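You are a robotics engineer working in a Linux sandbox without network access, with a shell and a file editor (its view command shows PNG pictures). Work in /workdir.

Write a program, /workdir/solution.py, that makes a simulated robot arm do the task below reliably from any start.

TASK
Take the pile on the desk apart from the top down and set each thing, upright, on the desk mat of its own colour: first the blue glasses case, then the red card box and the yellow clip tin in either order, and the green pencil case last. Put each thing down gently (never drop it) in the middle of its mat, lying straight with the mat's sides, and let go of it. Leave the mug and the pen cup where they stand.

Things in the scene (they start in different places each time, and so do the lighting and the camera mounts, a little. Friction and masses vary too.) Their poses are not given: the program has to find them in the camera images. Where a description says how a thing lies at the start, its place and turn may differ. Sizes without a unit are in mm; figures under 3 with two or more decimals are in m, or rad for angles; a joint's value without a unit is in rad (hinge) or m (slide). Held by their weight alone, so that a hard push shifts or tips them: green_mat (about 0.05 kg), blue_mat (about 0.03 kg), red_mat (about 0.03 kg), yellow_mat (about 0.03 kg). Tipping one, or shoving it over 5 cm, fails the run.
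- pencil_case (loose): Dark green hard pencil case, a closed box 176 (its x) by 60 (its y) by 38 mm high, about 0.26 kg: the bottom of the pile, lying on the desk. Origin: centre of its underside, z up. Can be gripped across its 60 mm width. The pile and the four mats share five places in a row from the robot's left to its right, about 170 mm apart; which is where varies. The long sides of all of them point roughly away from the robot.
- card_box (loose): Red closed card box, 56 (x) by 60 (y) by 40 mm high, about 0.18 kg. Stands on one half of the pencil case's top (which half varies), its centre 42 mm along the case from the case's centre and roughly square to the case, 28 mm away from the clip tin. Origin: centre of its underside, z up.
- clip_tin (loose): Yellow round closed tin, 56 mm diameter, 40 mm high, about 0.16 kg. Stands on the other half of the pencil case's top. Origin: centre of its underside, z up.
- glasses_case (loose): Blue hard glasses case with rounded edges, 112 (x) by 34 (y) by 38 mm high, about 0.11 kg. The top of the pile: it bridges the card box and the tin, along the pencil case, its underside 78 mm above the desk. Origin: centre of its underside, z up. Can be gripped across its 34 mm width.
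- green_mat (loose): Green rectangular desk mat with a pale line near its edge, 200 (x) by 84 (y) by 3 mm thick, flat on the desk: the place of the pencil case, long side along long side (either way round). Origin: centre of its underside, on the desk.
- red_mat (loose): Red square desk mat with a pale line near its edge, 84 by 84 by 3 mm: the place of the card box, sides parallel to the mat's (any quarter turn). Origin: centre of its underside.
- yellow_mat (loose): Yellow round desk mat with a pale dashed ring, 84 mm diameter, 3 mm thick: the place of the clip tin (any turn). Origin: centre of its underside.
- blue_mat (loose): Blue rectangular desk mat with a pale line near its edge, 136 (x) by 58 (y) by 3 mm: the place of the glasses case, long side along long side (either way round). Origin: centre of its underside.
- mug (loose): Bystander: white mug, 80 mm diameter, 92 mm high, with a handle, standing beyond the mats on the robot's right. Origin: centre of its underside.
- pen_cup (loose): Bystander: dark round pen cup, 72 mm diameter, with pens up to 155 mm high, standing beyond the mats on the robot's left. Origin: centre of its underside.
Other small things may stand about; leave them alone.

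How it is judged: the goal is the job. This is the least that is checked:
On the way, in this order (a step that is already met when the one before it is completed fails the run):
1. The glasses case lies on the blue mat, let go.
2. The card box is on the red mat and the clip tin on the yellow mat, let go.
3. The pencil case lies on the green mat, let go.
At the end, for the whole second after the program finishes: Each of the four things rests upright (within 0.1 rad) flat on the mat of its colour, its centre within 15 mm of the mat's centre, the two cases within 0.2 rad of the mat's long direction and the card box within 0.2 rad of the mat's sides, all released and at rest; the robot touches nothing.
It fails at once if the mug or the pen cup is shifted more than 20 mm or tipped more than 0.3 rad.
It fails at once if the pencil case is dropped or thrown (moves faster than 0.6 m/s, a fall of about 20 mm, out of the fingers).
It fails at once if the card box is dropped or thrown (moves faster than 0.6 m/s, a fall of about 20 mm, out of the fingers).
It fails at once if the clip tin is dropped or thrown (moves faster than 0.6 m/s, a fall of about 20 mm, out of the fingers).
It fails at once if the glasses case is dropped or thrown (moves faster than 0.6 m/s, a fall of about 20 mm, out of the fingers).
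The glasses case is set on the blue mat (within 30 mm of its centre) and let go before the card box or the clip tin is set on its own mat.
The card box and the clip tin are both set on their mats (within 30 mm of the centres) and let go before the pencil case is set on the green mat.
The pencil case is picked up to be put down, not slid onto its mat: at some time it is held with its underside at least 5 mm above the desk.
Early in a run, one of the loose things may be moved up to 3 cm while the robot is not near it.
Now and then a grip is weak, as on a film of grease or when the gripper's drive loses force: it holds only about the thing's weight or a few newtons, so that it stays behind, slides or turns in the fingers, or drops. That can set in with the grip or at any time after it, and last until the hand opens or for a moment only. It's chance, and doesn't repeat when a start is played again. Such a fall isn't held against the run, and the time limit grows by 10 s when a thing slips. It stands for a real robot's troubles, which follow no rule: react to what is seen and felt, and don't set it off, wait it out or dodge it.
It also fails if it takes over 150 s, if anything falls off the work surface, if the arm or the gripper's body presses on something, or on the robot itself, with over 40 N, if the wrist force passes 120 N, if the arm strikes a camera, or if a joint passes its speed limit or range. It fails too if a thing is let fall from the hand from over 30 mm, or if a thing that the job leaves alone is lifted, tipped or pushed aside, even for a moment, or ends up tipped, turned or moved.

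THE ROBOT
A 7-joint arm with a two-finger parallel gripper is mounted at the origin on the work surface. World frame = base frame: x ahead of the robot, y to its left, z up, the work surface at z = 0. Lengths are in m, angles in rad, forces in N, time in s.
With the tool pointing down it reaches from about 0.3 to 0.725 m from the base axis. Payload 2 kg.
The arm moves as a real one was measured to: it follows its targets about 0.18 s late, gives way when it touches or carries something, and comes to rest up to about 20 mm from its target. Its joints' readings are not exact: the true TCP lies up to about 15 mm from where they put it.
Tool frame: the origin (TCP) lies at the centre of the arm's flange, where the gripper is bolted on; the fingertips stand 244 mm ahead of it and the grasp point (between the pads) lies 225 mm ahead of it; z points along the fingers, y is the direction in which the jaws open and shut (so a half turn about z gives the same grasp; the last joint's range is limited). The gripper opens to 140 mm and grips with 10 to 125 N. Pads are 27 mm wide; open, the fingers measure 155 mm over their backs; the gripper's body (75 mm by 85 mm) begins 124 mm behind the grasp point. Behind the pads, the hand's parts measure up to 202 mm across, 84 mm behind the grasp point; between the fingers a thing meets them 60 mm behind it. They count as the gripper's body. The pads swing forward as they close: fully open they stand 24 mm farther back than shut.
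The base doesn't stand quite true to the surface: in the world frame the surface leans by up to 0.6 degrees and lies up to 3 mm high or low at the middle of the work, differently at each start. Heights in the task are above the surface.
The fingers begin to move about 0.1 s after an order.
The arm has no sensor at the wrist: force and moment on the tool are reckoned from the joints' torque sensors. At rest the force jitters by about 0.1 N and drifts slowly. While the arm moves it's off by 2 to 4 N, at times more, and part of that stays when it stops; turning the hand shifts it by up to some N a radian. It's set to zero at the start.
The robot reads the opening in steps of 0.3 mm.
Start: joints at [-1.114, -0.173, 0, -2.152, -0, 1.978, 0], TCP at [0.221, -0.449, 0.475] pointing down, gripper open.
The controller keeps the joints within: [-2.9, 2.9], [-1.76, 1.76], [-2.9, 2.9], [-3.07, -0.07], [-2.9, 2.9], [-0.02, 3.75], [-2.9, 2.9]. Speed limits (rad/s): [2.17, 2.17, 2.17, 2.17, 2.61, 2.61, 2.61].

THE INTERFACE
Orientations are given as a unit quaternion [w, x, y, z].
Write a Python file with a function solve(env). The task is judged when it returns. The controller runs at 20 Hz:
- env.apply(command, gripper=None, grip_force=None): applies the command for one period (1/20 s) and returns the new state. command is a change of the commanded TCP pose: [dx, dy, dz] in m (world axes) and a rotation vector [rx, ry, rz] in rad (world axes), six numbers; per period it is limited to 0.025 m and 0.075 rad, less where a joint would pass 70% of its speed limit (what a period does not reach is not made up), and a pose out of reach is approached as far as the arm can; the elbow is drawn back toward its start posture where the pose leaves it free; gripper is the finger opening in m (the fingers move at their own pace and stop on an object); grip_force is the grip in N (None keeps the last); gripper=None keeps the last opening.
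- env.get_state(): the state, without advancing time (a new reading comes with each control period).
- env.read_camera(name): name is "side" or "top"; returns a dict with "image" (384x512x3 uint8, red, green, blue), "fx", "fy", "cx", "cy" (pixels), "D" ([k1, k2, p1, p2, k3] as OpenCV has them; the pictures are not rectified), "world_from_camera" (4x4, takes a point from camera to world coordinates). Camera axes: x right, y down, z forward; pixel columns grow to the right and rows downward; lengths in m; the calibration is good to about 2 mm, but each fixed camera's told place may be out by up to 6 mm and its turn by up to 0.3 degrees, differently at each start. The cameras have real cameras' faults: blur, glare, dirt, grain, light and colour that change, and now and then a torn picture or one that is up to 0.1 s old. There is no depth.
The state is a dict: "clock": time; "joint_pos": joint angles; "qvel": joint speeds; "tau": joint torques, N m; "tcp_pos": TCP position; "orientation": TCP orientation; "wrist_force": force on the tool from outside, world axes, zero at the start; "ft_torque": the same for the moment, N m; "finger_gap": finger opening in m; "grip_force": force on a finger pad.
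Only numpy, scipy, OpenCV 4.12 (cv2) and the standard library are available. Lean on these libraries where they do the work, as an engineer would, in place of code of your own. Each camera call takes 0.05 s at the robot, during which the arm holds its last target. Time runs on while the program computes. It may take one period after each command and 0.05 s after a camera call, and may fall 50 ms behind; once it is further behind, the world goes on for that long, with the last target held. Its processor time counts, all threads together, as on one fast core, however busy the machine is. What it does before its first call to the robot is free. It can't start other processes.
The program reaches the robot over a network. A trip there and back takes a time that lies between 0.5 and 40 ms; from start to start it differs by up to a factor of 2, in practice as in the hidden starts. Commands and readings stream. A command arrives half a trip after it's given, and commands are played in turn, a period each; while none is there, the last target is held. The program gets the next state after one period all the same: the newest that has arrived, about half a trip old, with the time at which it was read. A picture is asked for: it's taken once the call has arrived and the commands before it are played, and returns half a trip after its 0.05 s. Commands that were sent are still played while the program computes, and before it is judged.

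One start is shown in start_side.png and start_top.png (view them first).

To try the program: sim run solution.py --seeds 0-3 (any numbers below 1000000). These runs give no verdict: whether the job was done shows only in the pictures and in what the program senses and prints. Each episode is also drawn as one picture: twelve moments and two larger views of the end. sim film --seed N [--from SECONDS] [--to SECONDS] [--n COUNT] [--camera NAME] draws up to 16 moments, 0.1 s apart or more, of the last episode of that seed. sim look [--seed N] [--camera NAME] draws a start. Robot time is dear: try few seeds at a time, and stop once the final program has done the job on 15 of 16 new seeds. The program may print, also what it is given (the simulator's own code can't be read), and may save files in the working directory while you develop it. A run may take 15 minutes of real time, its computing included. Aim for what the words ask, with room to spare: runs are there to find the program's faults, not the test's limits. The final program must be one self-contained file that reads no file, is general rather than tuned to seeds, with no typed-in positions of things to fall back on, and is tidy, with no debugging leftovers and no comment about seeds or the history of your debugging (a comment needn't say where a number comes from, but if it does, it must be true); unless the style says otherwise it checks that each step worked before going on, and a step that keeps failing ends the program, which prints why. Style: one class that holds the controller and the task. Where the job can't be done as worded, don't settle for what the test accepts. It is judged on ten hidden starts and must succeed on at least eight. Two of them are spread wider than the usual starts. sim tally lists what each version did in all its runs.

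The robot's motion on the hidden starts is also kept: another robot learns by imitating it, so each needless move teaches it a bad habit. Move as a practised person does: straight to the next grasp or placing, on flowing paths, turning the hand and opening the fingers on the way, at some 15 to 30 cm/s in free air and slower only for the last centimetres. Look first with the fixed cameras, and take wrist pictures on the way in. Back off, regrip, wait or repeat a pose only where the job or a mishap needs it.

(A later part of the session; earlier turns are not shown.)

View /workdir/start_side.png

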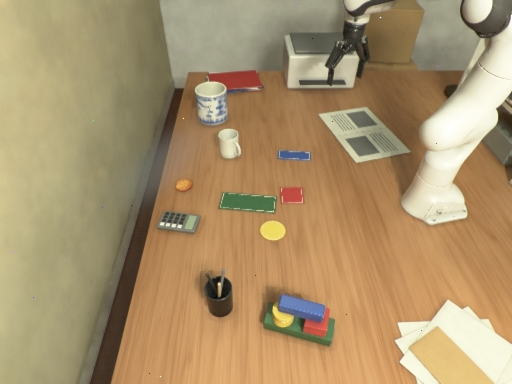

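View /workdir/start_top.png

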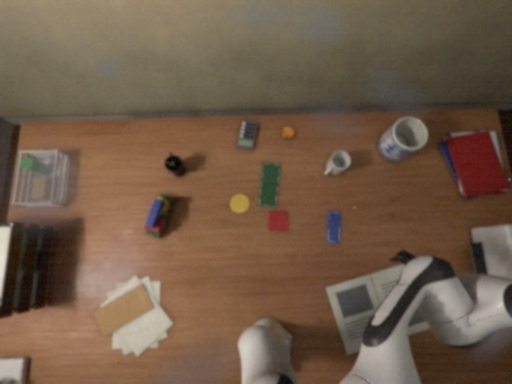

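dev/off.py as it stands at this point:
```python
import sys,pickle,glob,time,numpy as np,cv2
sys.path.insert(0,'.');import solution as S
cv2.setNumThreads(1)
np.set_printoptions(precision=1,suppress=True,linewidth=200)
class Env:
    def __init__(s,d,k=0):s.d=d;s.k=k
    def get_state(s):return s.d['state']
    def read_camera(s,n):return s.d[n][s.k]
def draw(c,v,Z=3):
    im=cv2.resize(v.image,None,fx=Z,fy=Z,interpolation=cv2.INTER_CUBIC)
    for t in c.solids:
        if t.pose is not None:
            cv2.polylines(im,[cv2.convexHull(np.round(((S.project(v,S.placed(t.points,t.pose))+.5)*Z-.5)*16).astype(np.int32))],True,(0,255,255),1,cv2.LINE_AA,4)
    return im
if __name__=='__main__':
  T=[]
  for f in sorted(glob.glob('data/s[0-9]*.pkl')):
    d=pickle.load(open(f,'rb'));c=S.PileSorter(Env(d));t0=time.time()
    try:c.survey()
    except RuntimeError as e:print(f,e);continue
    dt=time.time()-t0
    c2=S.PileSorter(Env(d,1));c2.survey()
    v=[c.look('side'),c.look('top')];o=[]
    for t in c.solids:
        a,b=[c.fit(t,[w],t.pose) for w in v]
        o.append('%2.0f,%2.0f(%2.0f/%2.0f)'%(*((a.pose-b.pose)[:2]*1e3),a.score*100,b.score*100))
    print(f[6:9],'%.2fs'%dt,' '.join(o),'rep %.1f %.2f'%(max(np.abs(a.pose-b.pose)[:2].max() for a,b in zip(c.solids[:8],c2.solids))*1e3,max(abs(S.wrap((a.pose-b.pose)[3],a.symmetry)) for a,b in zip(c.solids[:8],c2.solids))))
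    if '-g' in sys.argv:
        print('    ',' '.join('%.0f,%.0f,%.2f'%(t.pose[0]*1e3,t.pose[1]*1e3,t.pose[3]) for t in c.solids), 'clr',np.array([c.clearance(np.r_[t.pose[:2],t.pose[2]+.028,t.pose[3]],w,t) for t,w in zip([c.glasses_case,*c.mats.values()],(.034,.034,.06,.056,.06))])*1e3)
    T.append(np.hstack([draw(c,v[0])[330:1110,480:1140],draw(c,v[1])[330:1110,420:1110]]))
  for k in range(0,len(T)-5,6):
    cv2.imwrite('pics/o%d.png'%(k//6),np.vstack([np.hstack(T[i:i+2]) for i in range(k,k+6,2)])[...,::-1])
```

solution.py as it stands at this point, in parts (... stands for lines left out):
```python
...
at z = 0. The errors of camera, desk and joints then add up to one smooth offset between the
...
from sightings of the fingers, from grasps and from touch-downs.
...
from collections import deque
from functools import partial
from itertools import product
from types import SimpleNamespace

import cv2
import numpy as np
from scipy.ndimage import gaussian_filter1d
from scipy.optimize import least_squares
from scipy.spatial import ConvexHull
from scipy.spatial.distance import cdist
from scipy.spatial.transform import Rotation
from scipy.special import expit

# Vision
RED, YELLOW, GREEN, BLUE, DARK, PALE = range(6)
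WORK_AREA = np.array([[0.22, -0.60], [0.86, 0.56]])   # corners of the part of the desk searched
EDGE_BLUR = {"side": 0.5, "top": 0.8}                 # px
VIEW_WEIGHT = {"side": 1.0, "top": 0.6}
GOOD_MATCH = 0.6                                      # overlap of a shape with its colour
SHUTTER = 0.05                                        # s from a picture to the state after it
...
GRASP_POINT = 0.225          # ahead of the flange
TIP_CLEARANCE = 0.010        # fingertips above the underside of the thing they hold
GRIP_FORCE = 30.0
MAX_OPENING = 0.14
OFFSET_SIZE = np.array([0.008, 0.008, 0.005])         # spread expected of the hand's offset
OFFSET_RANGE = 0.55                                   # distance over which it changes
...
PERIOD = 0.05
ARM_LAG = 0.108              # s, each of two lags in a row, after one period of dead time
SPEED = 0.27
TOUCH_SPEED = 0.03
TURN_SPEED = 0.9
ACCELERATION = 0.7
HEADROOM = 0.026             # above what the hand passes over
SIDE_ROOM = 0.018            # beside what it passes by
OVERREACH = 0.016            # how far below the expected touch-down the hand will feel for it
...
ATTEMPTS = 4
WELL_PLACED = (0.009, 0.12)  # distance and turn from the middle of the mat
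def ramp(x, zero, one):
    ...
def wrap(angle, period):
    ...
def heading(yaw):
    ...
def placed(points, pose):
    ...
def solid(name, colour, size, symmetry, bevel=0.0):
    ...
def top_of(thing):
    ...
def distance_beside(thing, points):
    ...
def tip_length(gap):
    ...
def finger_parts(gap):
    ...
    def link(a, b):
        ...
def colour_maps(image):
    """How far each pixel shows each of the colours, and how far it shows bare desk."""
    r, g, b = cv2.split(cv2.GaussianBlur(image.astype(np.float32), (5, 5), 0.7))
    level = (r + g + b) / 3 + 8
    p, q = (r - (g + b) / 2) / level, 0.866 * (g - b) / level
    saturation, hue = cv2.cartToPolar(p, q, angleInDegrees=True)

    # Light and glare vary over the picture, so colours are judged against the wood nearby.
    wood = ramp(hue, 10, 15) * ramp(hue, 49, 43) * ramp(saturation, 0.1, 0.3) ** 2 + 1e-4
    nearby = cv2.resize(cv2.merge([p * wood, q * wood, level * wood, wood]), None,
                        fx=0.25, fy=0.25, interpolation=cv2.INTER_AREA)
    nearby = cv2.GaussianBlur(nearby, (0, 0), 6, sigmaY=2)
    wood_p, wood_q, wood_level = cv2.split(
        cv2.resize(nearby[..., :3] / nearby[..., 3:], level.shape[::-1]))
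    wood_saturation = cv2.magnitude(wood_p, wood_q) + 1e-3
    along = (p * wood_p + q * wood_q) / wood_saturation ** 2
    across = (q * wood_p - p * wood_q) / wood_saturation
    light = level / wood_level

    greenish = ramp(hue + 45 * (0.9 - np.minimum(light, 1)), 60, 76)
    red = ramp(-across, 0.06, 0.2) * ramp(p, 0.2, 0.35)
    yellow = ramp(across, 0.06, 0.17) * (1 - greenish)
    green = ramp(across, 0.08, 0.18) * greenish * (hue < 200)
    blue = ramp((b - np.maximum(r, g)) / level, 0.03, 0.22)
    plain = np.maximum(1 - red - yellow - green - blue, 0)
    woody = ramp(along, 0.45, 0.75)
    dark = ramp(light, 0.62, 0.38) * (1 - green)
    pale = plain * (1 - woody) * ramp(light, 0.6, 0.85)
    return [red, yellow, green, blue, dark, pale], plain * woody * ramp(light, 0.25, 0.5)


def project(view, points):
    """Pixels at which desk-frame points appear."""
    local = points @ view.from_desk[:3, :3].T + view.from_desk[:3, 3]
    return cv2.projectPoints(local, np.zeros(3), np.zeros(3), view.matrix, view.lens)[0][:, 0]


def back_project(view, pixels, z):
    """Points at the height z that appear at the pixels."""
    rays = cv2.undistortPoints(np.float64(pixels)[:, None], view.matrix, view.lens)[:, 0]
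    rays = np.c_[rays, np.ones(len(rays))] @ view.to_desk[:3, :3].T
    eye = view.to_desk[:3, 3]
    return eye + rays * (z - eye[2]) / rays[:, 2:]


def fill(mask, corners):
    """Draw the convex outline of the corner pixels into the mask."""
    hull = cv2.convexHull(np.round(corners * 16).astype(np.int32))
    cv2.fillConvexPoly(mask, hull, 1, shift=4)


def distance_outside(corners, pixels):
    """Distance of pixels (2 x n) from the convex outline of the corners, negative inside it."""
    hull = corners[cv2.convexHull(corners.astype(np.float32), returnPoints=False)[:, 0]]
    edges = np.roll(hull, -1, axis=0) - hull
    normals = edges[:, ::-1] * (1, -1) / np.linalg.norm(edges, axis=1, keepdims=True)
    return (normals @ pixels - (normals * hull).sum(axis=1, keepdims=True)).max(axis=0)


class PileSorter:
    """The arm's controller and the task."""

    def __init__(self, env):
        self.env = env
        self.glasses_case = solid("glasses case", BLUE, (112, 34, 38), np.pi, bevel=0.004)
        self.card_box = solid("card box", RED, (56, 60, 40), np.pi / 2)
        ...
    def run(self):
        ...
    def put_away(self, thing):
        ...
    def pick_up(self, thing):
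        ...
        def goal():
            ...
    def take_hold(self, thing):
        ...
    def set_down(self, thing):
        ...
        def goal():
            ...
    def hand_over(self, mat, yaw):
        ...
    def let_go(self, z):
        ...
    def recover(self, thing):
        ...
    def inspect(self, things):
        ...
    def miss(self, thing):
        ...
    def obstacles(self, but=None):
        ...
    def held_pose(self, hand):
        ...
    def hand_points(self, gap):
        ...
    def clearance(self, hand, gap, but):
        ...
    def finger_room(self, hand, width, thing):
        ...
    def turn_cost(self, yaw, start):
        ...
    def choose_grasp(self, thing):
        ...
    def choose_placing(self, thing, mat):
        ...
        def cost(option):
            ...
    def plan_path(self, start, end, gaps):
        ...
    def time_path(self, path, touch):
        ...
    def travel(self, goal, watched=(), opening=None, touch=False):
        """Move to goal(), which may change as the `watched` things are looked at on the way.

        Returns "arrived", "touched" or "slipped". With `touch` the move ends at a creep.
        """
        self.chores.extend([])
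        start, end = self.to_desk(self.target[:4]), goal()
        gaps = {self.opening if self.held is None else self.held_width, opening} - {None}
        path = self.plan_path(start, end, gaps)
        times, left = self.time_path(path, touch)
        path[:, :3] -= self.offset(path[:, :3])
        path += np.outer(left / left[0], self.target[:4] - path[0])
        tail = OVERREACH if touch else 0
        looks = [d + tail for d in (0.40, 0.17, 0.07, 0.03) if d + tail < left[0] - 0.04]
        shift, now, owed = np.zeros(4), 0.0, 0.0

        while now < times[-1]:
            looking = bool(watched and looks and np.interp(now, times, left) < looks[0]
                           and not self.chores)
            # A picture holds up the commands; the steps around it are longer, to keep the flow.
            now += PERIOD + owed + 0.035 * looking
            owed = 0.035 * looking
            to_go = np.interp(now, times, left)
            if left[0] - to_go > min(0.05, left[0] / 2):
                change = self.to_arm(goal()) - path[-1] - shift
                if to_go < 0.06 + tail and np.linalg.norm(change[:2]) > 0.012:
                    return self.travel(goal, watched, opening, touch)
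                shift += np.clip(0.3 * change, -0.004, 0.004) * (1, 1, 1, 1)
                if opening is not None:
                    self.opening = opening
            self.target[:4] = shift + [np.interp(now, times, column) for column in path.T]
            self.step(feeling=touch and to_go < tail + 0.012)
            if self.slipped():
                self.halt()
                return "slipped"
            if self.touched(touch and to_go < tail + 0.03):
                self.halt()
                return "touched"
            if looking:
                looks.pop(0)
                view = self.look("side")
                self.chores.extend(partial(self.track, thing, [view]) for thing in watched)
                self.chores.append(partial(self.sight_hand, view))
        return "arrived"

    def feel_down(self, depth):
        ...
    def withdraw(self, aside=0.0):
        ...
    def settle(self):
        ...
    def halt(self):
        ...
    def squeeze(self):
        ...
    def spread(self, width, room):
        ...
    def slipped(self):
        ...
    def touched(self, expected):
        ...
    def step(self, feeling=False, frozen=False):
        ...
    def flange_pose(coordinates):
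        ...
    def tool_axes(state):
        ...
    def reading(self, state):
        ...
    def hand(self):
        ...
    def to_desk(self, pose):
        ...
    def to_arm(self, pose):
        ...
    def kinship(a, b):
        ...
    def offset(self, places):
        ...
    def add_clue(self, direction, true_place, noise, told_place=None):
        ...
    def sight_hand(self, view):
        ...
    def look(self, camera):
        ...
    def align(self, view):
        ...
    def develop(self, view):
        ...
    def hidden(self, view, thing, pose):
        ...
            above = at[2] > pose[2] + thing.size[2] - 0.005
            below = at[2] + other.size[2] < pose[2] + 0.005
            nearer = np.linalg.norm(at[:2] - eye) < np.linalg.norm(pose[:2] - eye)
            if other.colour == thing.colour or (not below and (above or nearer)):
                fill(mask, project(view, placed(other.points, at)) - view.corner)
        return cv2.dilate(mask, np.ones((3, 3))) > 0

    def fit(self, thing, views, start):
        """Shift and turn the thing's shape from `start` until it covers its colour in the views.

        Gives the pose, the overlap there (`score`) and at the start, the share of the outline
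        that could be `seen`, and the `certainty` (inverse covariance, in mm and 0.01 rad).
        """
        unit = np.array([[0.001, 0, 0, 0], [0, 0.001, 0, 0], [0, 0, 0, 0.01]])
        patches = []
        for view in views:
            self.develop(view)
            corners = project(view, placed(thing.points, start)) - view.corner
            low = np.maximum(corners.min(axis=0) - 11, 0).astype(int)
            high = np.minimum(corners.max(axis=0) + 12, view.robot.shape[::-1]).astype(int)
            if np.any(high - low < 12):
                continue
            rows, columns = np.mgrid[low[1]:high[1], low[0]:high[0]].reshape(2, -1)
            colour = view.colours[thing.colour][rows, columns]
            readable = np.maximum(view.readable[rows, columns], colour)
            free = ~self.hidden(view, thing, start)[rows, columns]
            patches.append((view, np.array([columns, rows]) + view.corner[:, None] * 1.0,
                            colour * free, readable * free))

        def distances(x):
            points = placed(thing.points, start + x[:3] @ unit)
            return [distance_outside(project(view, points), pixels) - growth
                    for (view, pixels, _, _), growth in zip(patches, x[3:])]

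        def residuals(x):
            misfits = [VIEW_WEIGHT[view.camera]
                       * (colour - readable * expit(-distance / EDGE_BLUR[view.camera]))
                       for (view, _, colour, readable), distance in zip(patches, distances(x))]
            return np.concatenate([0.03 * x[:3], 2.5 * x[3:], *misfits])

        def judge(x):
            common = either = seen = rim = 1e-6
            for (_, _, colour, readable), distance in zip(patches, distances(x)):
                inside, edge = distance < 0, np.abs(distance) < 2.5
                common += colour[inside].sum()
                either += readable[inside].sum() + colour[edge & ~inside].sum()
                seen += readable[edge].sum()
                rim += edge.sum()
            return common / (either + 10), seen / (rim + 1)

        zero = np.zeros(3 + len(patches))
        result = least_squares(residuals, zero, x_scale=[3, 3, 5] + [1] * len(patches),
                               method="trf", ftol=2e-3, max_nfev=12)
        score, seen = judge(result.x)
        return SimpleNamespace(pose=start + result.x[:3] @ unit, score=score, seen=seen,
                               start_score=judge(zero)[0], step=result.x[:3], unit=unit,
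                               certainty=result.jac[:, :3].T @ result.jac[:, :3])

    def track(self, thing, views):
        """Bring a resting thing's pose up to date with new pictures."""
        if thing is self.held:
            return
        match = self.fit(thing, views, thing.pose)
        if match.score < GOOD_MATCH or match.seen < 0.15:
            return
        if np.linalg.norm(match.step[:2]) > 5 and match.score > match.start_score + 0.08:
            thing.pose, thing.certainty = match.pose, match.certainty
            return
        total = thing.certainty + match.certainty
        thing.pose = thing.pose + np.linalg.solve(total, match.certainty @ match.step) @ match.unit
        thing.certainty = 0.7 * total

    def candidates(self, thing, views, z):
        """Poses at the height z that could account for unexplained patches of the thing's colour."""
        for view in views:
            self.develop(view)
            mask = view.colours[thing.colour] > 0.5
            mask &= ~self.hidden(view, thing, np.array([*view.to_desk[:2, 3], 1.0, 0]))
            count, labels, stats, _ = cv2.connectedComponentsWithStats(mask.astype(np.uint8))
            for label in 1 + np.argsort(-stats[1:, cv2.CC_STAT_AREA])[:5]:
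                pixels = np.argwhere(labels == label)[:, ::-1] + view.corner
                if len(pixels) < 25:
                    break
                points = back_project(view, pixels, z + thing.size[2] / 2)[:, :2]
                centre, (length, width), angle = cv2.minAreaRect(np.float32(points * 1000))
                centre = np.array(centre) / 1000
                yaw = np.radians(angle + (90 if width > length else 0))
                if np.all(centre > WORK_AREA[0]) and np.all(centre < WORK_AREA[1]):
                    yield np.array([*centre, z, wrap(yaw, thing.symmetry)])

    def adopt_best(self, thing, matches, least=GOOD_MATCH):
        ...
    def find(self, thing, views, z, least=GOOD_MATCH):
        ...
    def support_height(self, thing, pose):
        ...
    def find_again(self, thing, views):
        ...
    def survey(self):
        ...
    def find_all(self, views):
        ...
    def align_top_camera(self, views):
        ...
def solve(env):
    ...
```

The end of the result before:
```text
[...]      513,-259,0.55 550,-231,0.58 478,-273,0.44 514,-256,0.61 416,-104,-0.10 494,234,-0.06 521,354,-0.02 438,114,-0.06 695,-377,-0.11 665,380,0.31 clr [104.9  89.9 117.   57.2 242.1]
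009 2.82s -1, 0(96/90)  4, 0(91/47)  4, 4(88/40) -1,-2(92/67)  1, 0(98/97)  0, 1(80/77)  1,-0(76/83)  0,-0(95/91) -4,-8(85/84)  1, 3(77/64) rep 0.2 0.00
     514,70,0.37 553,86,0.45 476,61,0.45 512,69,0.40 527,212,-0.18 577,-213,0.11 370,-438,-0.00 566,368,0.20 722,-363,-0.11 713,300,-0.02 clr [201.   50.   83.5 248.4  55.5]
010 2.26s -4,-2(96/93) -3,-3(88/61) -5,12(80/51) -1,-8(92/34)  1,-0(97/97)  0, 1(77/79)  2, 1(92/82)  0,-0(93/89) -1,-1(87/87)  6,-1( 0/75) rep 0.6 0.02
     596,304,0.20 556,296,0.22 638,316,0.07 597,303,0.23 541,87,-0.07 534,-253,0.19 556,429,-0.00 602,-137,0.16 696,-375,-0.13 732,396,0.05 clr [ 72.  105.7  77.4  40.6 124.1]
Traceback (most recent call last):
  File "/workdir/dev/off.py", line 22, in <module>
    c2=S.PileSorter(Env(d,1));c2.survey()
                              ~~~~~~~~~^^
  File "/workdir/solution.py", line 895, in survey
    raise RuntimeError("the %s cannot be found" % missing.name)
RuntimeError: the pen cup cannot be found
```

```bash
cd /workdir; wc -l solution.py; cat > dev/prof.py <<'E'
import sys;sys.path.insert(0,'dev')
from off import *
import cProfile,pstats
c=S.PileSorter(Env(pickle.load(open('data/s002.pkl','rb'))))
cProfile.run('c.survey()','/tmp/p');pstats.Stats('/tmp/p').sort_stats('cumtime').print_stats(28)
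E
OMP_NUM_THREADS=1 python3 dev/prof.py | cut -c1-170
```

```text
941 solution.py
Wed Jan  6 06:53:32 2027    /tmp/p

         286398 function calls (286033 primitive calls) in 3.265 seconds

   Ordered by: cumulative time
   List reduced from 324 to 28 due to restriction <28>

   ncalls  tottime  percall  cumtime  percall filename:lineno(function)
        1    0.000    0.000    3.265    3.265 {built-in method builtins.exec}
        1    0.000    0.000    3.265    3.265 <string>:1(<module>)
        1    0.000    0.000    3.265    3.265 /workdir/solution.py:885(survey)
        1    0.000    0.000    3.256    3.256 /workdir/solution.py:897(find_all)
       49    0.026    0.001    3.165    0.065 /workdir/solution.py:773(fit)
     1862    0.304    0.000    2.278    0.001 /workdir/solution.py:800(residuals)
        7    0.001    0.000    2.149    0.307 /workdir/solution.py:863(find)
     1960    0.076    0.000    2.072    0.001 /workdir/solution.py:795(distances)
     4050    0.087    0.000    1.052    0.000 /workdir/solution.py:162(project)
     3640    0.471    0.000    0.986    0.000 /workdir/solution.py:182(distance_outside)
     4050    0.957    0.000    0.957    0.000 {projectPoints}
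        1    0.000    0.000    0.235    0.235 /workdir/solution.py:922(align_top_camera)
       15    0.000    0.000    0.233    0.016 /workdir/solution.py:926(<genexpr>)
```

```bash
cd /workdir; cat > dev/p1.py <<'E'
s=open('solution.py').read()
def rep(a,b):
    global s
    assert s.count(a)==1,(s.count(a),a);s=s.replace(a,b)
def between(a,b,new):
    global s
    i=s.index(a);j=s.index(b,i);s=s[:i]+new+s[j:]
between('def project(view','def back_project','''def project(view, points):
    """Pixels at which desk-frame points appear (cv2.projectPoints is too slow for the fits)."""
    x, y, z = view.from_desk[:3, :3] @ points.T + view.from_desk[:3, 3:]
    x, y = x / z, y / z
    k1, k2, p1, p2, k3 = view.lens
    r2 = x * x + y * y
    scale = 1 + r2 * (k1 + r2 * (k2 + r2 * k3)) + 2 * (p1 * y + p2 * x)
    return (view.matrix[:2, :2] @ [x * scale + p2 * r2, y * scale + p1 * r2]).T + view.matrix[:2, 2]


''')
between('def distance_outside','class PileSorter','''def outline_distance(view, thing, pose, pixels):
    """Distance of pixels (rows u, v, 1) outside the thing's outline, negative inside it.

    Also returns, for the edge nearest each pixel, how the distance changes with each FIT_STEP.
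    """
    points = np.vstack([placed(thing.points, pose + step) for step in (0, *FIT_STEPS)])
    corners = project(view, points).reshape(4, -1, 2)
    hull = cv2.convexHull(corners[0].astype(np.float32), returnPoints=False)[:, 0]
    starts, edges = corners[:, hull], corners[:, np.r_[hull[1:], hull[0]]] - corners[:, hull]
    normals = edges[..., ::-1] * (1, -1) / np.hypot(edges[..., :1], edges[..., 1:])
    lines = np.concatenate([normals, -(normals * starts).sum(axis=2, keepdims=True)], axis=2)
    distances = pixels @ lines[0].T
    nearest = distances.argmax(axis=1)
    slopes = np.einsum("snk,nk->ns", (lines[1:] - lines[0])[:, nearest], pixels)
    return distances[np.arange(len(pixels)), nearest], slopes


''')
between('    def fit(self','    def track(self','''    def fit(self, thing, views, start):
        """Shift and turn the thing's shape from `start` until it covers its colour in the views.

        Gives the pose, the overlap there (`score`) and at the start, the share of the outline
        that could be `seen`, and the `certainty` (inverse covariance, in FIT_STEPS).
        """
        patches = []
        for view in views:
            self.develop(view)
            corners = project(view, placed(thing.points, start)) - view.corner
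            low = np.maximum(corners.min(axis=0) - 10, 0).astype(int)
            high = np.minimum(corners.max(axis=0) + 11, view.robot.shape[::-1]).astype(int)
            if np.any(high - low < 12):
                continue
            rows, columns = np.mgrid[low[1]:high[1], low[0]:high[0]].reshape(2, -1)
            free = ~self.hidden(view, thing, start)[rows, columns]
            colour = view.colours[thing.colour][rows, columns] * free
            readable = np.maximum(view.readable[rows, columns] * free, colour)
            pixels = np.c_[columns + view.corner[0], rows + view.corner[1], np.ones(len(rows))]
            patches.append((view, pixels, colour, readable))

        # Gauss-Newton on the pose and, per view, on how much blur makes the outline grow.
        x = np.zeros(3 + len(patches))
        prior = np.diag([0.001] * 3 + [6.0] * len(patches))
        scores = []
        for softness in (2, 1.5) + (1,) * 10:
            normal, gradient = prior.copy(), prior @ x
            common, either, seen, rim = 0, 10, 0, 1
            for i, (view, pixels, colour, readable) in enumerate(patches):
                distance, slopes = outline_distance(view, thing, start + x[:3] @ FIT_STEPS, pixels)
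                distance -= x[3 + i]
                blur, weight = EDGE_BLUR[view.camera] * softness, VIEW_WEIGHT[view.camera]
                inside, edge, band = distance < 0, np.abs(distance) < 2.5, np.abs(distance) < 5 * blur
                common += weight * colour[inside].sum()
                either += weight * (readable[inside].sum() + colour[edge & ~inside].sum())
                seen += weight * readable[edge].sum()
                rim += weight * edge.sum()
                cover = expit(-distance[band] / blur)
                rate = weight * readable[band] * cover * (1 - cover) / blur
                jacobian = np.zeros((len(cover), len(x)))
                jacobian[:, :3], jacobian[:, 3 + i] = rate[:, None] * slopes[band], -rate
                normal += jacobian.T @ jacobian
                gradient += jacobian.T @ (weight * (colour[band] - readable[band] * cover))
            scores.append(common / either)
            step = np.clip(np.linalg.solve(normal, gradient), -10, 10)
            x -= step
            if softness == 1 and np.abs(step).max() < 0.25:
                break
        return SimpleNamespace(pose=start + x[:3] @ FIT_STEPS, step=x[:3], certainty=normal[:3, :3],
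                               score=scores[-1], start_score=scores[0], seen=seen / rim)

''')
rep("@ match.unit","@ FIT_STEPS")
rep("from scipy.optimize import least_squares\n","")
rep("SHUTTER = ","FIT_STEPS = np.array([[0.001, 0, 0, 0], [0, 0.001, 0, 0], [0, 0, 0, 0.01]])\nSHUTTER = ")
rep("np.array([*view.to_desk[:2, 3], 1.0, 0]))","np.array([np.inf, np.inf, z, 0]))")
rep('''    dark = ramp(light, 0.62, 0.38) * (1 - green)
''','''    dark = ramp(light - 0.25 * (1 - woody), 0.62, 0.38) * (1 - green)
''')
rep("ramp(light, 0.6, 0.85)","ramp(light, 0.7, 0.95)")
rep("        self.chores.extend([])\n","")
rep(" * (1, 1, 1, 1)","")
open('solution.py','w').write(s)
E
python3 dev/p1.py; sed -i 's/^    c2=S.PileSorter(Env(d,1));c2.survey()/    c2=S.PileSorter(Env(d,1))\n    try:c2.survey()\n    except RuntimeError as e:print(f,2,e);continue/' dev/off.py; OMP_NUM_THREADS=1 python3 dev/off.py
```

```text
000 0.92s  0, 1(96/92) -0,-0(88/63)  3, 0(82/54)  1, 1(89/63) -1,-1(97/95) -0,-0(79/79) -0,-0(76/80) -4, 0(94/65) -5,-5(87/88) -3, 0(68/69) rep 0.1 0.00
001 0.70s -1,-2(96/88)  5, 3(88/43) -1, 4(74/49) -1, 1(78/56)  0, 1(94/95)  0,-1(75/77)  1, 0(87/81)  0, 1(95/93)  3,-10(80/83)  2, 1(66/75) rep 0.2 0.00
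002 0.66s -1, 0(96/89)  1, 2(90/64)  0, 3(89/20) -4,-1(92/45) -0, 0(98/94) -0, 1(81/80)  3,-1(83/70)  0,-1(92/87) -5,-0(96/88)  1, 3(76/69) rep 0.2 0.01
003 0.69s -1,-1(96/90) -3, 1(91/58) -7, 8(88/37)  0,-2(91/43)  0,-0(92/96)  0, 1(79/79)  0, 1(94/78) -0,-1(91/93) -1,-3(91/85)  2, 6(72/72) rep 0.2 0.00
data/s004.pkl the pencil case cannot be found
005 0.74s  0, 1(94/91) -0,-0(89/70) -3, 3(86/53)  2, 4(89/77) -0,-0(98/96) -0,-1(78/77)  0, 0(87/76) -1, 0(97/97) -3,-2(94/83) 12,11(72/80) rep 0.4 0.00
006 0.91s -1,-1(93/91) -0, 2(87/60) -12,-2(69/47) -5, 5(86/27)  3, 1(96/95)  1, 0(84/81)  2, 1(79/75) -0,-1(94/88)  1,-3(84/88)  1, 2(67/78) rep 0.6 0.01
007 0.68s -2, 2(95/88) -4, 0(87/53)  3, 4(87/11) -1, 1(93/38) -1, 0(96/95)  0, 0(79/77) -0, 0(93/82)  1,-1(95/89) -3,-1(91/85)  4,-2(76/73) rep 0.4 0.01
008 0.72s -0,-0(95/90)  1,-1(90/71)  9,-9(80/54)  1, 5(89/48) -0, 1(97/95) -0,-1(79/80)  0, 1(92/74)  0, 0(95/90)  0,-2(90/87)  2, 5(79/78) rep 0.2 0.01
009 0.65s -1, 0(95/87)  4, 0(91/43)  4, 4(88/35) -1,-2(92/62)  1, 0(98/94)  0, 1(80/75)  0,-0(76/81)  0,-0(95/90) -4,-11(83/83)  1, 3(82/67) rep 0.2 0.00
010 0.61s -4,-2(96/90) -3,-3(89/56) -5,11(80/47) -1,-8(92/31)  1,-0(97/95)  0, 1(77/78)  2, 1(92/80)  0, 0(92/88) -1,-1(88/86)  6, 1(75/75) rep 0.5 0.01
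011 0.63s  4,-1(96/86)  7,-2(87/ 0)  3, 5(88/14) -5,-6(87/29)  1,-2(96/95)  1, 1(79/74)  0,-0(88/77) -0,-1(96/95)  3,-11(85/85)  4, 3(78/85) rep 1.8 0.02
012 0.64s -5,-1(96/89) -2,-3(91/67) -5, 1(78/ 4) -3,-3(94/ 2)  1,-0(98/95)  2, 1(81/76)  1,-0(82/80) -0, 0(93/87) -2,-3(95/85)  3, 3(83/73) rep 0.7 0.01
013 0.74s -0,-0(95/92)  6, 1(83/57)  2,-5(81/56)  3, 6(89/65)  1,-1(96/95) -0, 1(77/75)  1, 1(90/59) -0,-1(96/94) -1, 0(90/84)  8, 7(75/83) rep 0.5 0.01
014 0.70s -1,-2(97/87) -6,-2(87/58)  2,-6(86/ 7)  4, 4(95/35)  5,-1(97/95) -1, 1(80/81)  0, 1(93/75)  1,-0(92/92)  4,-1(94/85)  8, 4(76/82) rep 0.1 0.00
015 0.91s -4,-0(92/90)  3,-3(88/53) -5, 7(43/49) -2,-3(73/47)  0,-1(98/94) -1, 4(68/78) -0,-0(93/82)  0,-0(90/88)  1,-4(84/80)  3, 1(82/73) rep 0.7 0.00
016 0.61s -1, 1(95/85)  7, 0(88/41)  5, 3(86/48) -3,-5(81/46)  0, 0(97/94) -0, 1(78/80)  1,-0(94/82)  1,-1(92/87)  3,-10(85/78)  6,10(55/71) rep 0.3 0.01
017 0.67s -1,-0(97/87) -2, 0(90/63)  5, 2(74/ 5) -0, 2(90/56) -0,-0(98/96)  0,-0(79/78) -0, 0(73/79)  3,-0(88/93)  3,-1(95/87)  8, 0(79/74) rep 1.1 0.02
018 0.65s -1, 0(94/90) -2,-0(80/54)  3, 1(85/ 0)  0, 1(90/49) -0, 0(99/95) -0,-1(78/75)  0, 0(82/81)  0,-0(91/89)  6,-37(79/85)  5, 2(71/70) rep 0.2 0.00
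019 0.70s -0, 1(95/90) -1, 2(88/66) -5,-6(81/51) -1, 5(89/24)  0,-1(95/95) -1, 1(81/80) -0,-1(91/72)  1,-3(94/90) -2,-4(95/85) -1,-1(73/76) rep 0.1 0.00
020 0.89s -1, 1(96/86) -3, 2(89/56) -9, 1(78/29)  3, 1(93/46)  1,-0(98/95)  1, 0(74/78)  1, 0(78/80) -0,-1(93/95)  0,-3(88/85)  3, 5(72/75) rep 0.4 0.00
021 0.85s -5,-1(88/88) -3,-0(90/56) -2,10(80/21) -2,-2(92/34)  6, 1(86/94)  1,-0(56/77) -0, 0(76/77) -0,-0(92/89) -1,-1(87/87)  3, 1(80/75) rep 1.5 0.02
022 0.69s -1, 1(95/84)  6, 0(91/46)  5, 3(84/54) -5,-1(94/54)  2, 1(95/95)  1,-2(77/80)  0, 1(91/82)  0,-1(93/88) -2,-1(93/87)  2,-0(72/76) rep 0.2 0.01
023 0.79s -1,-0(97/89)  3, 0(91/61)  6,11(72/53) -1,-5(93/56) -1, 1(95/94) -0,-1(80/79)  0, 2(82/70)  3, 3(95/63) -1,-8(87/88)  3, 4(77/72) rep 0.2 0.00
```

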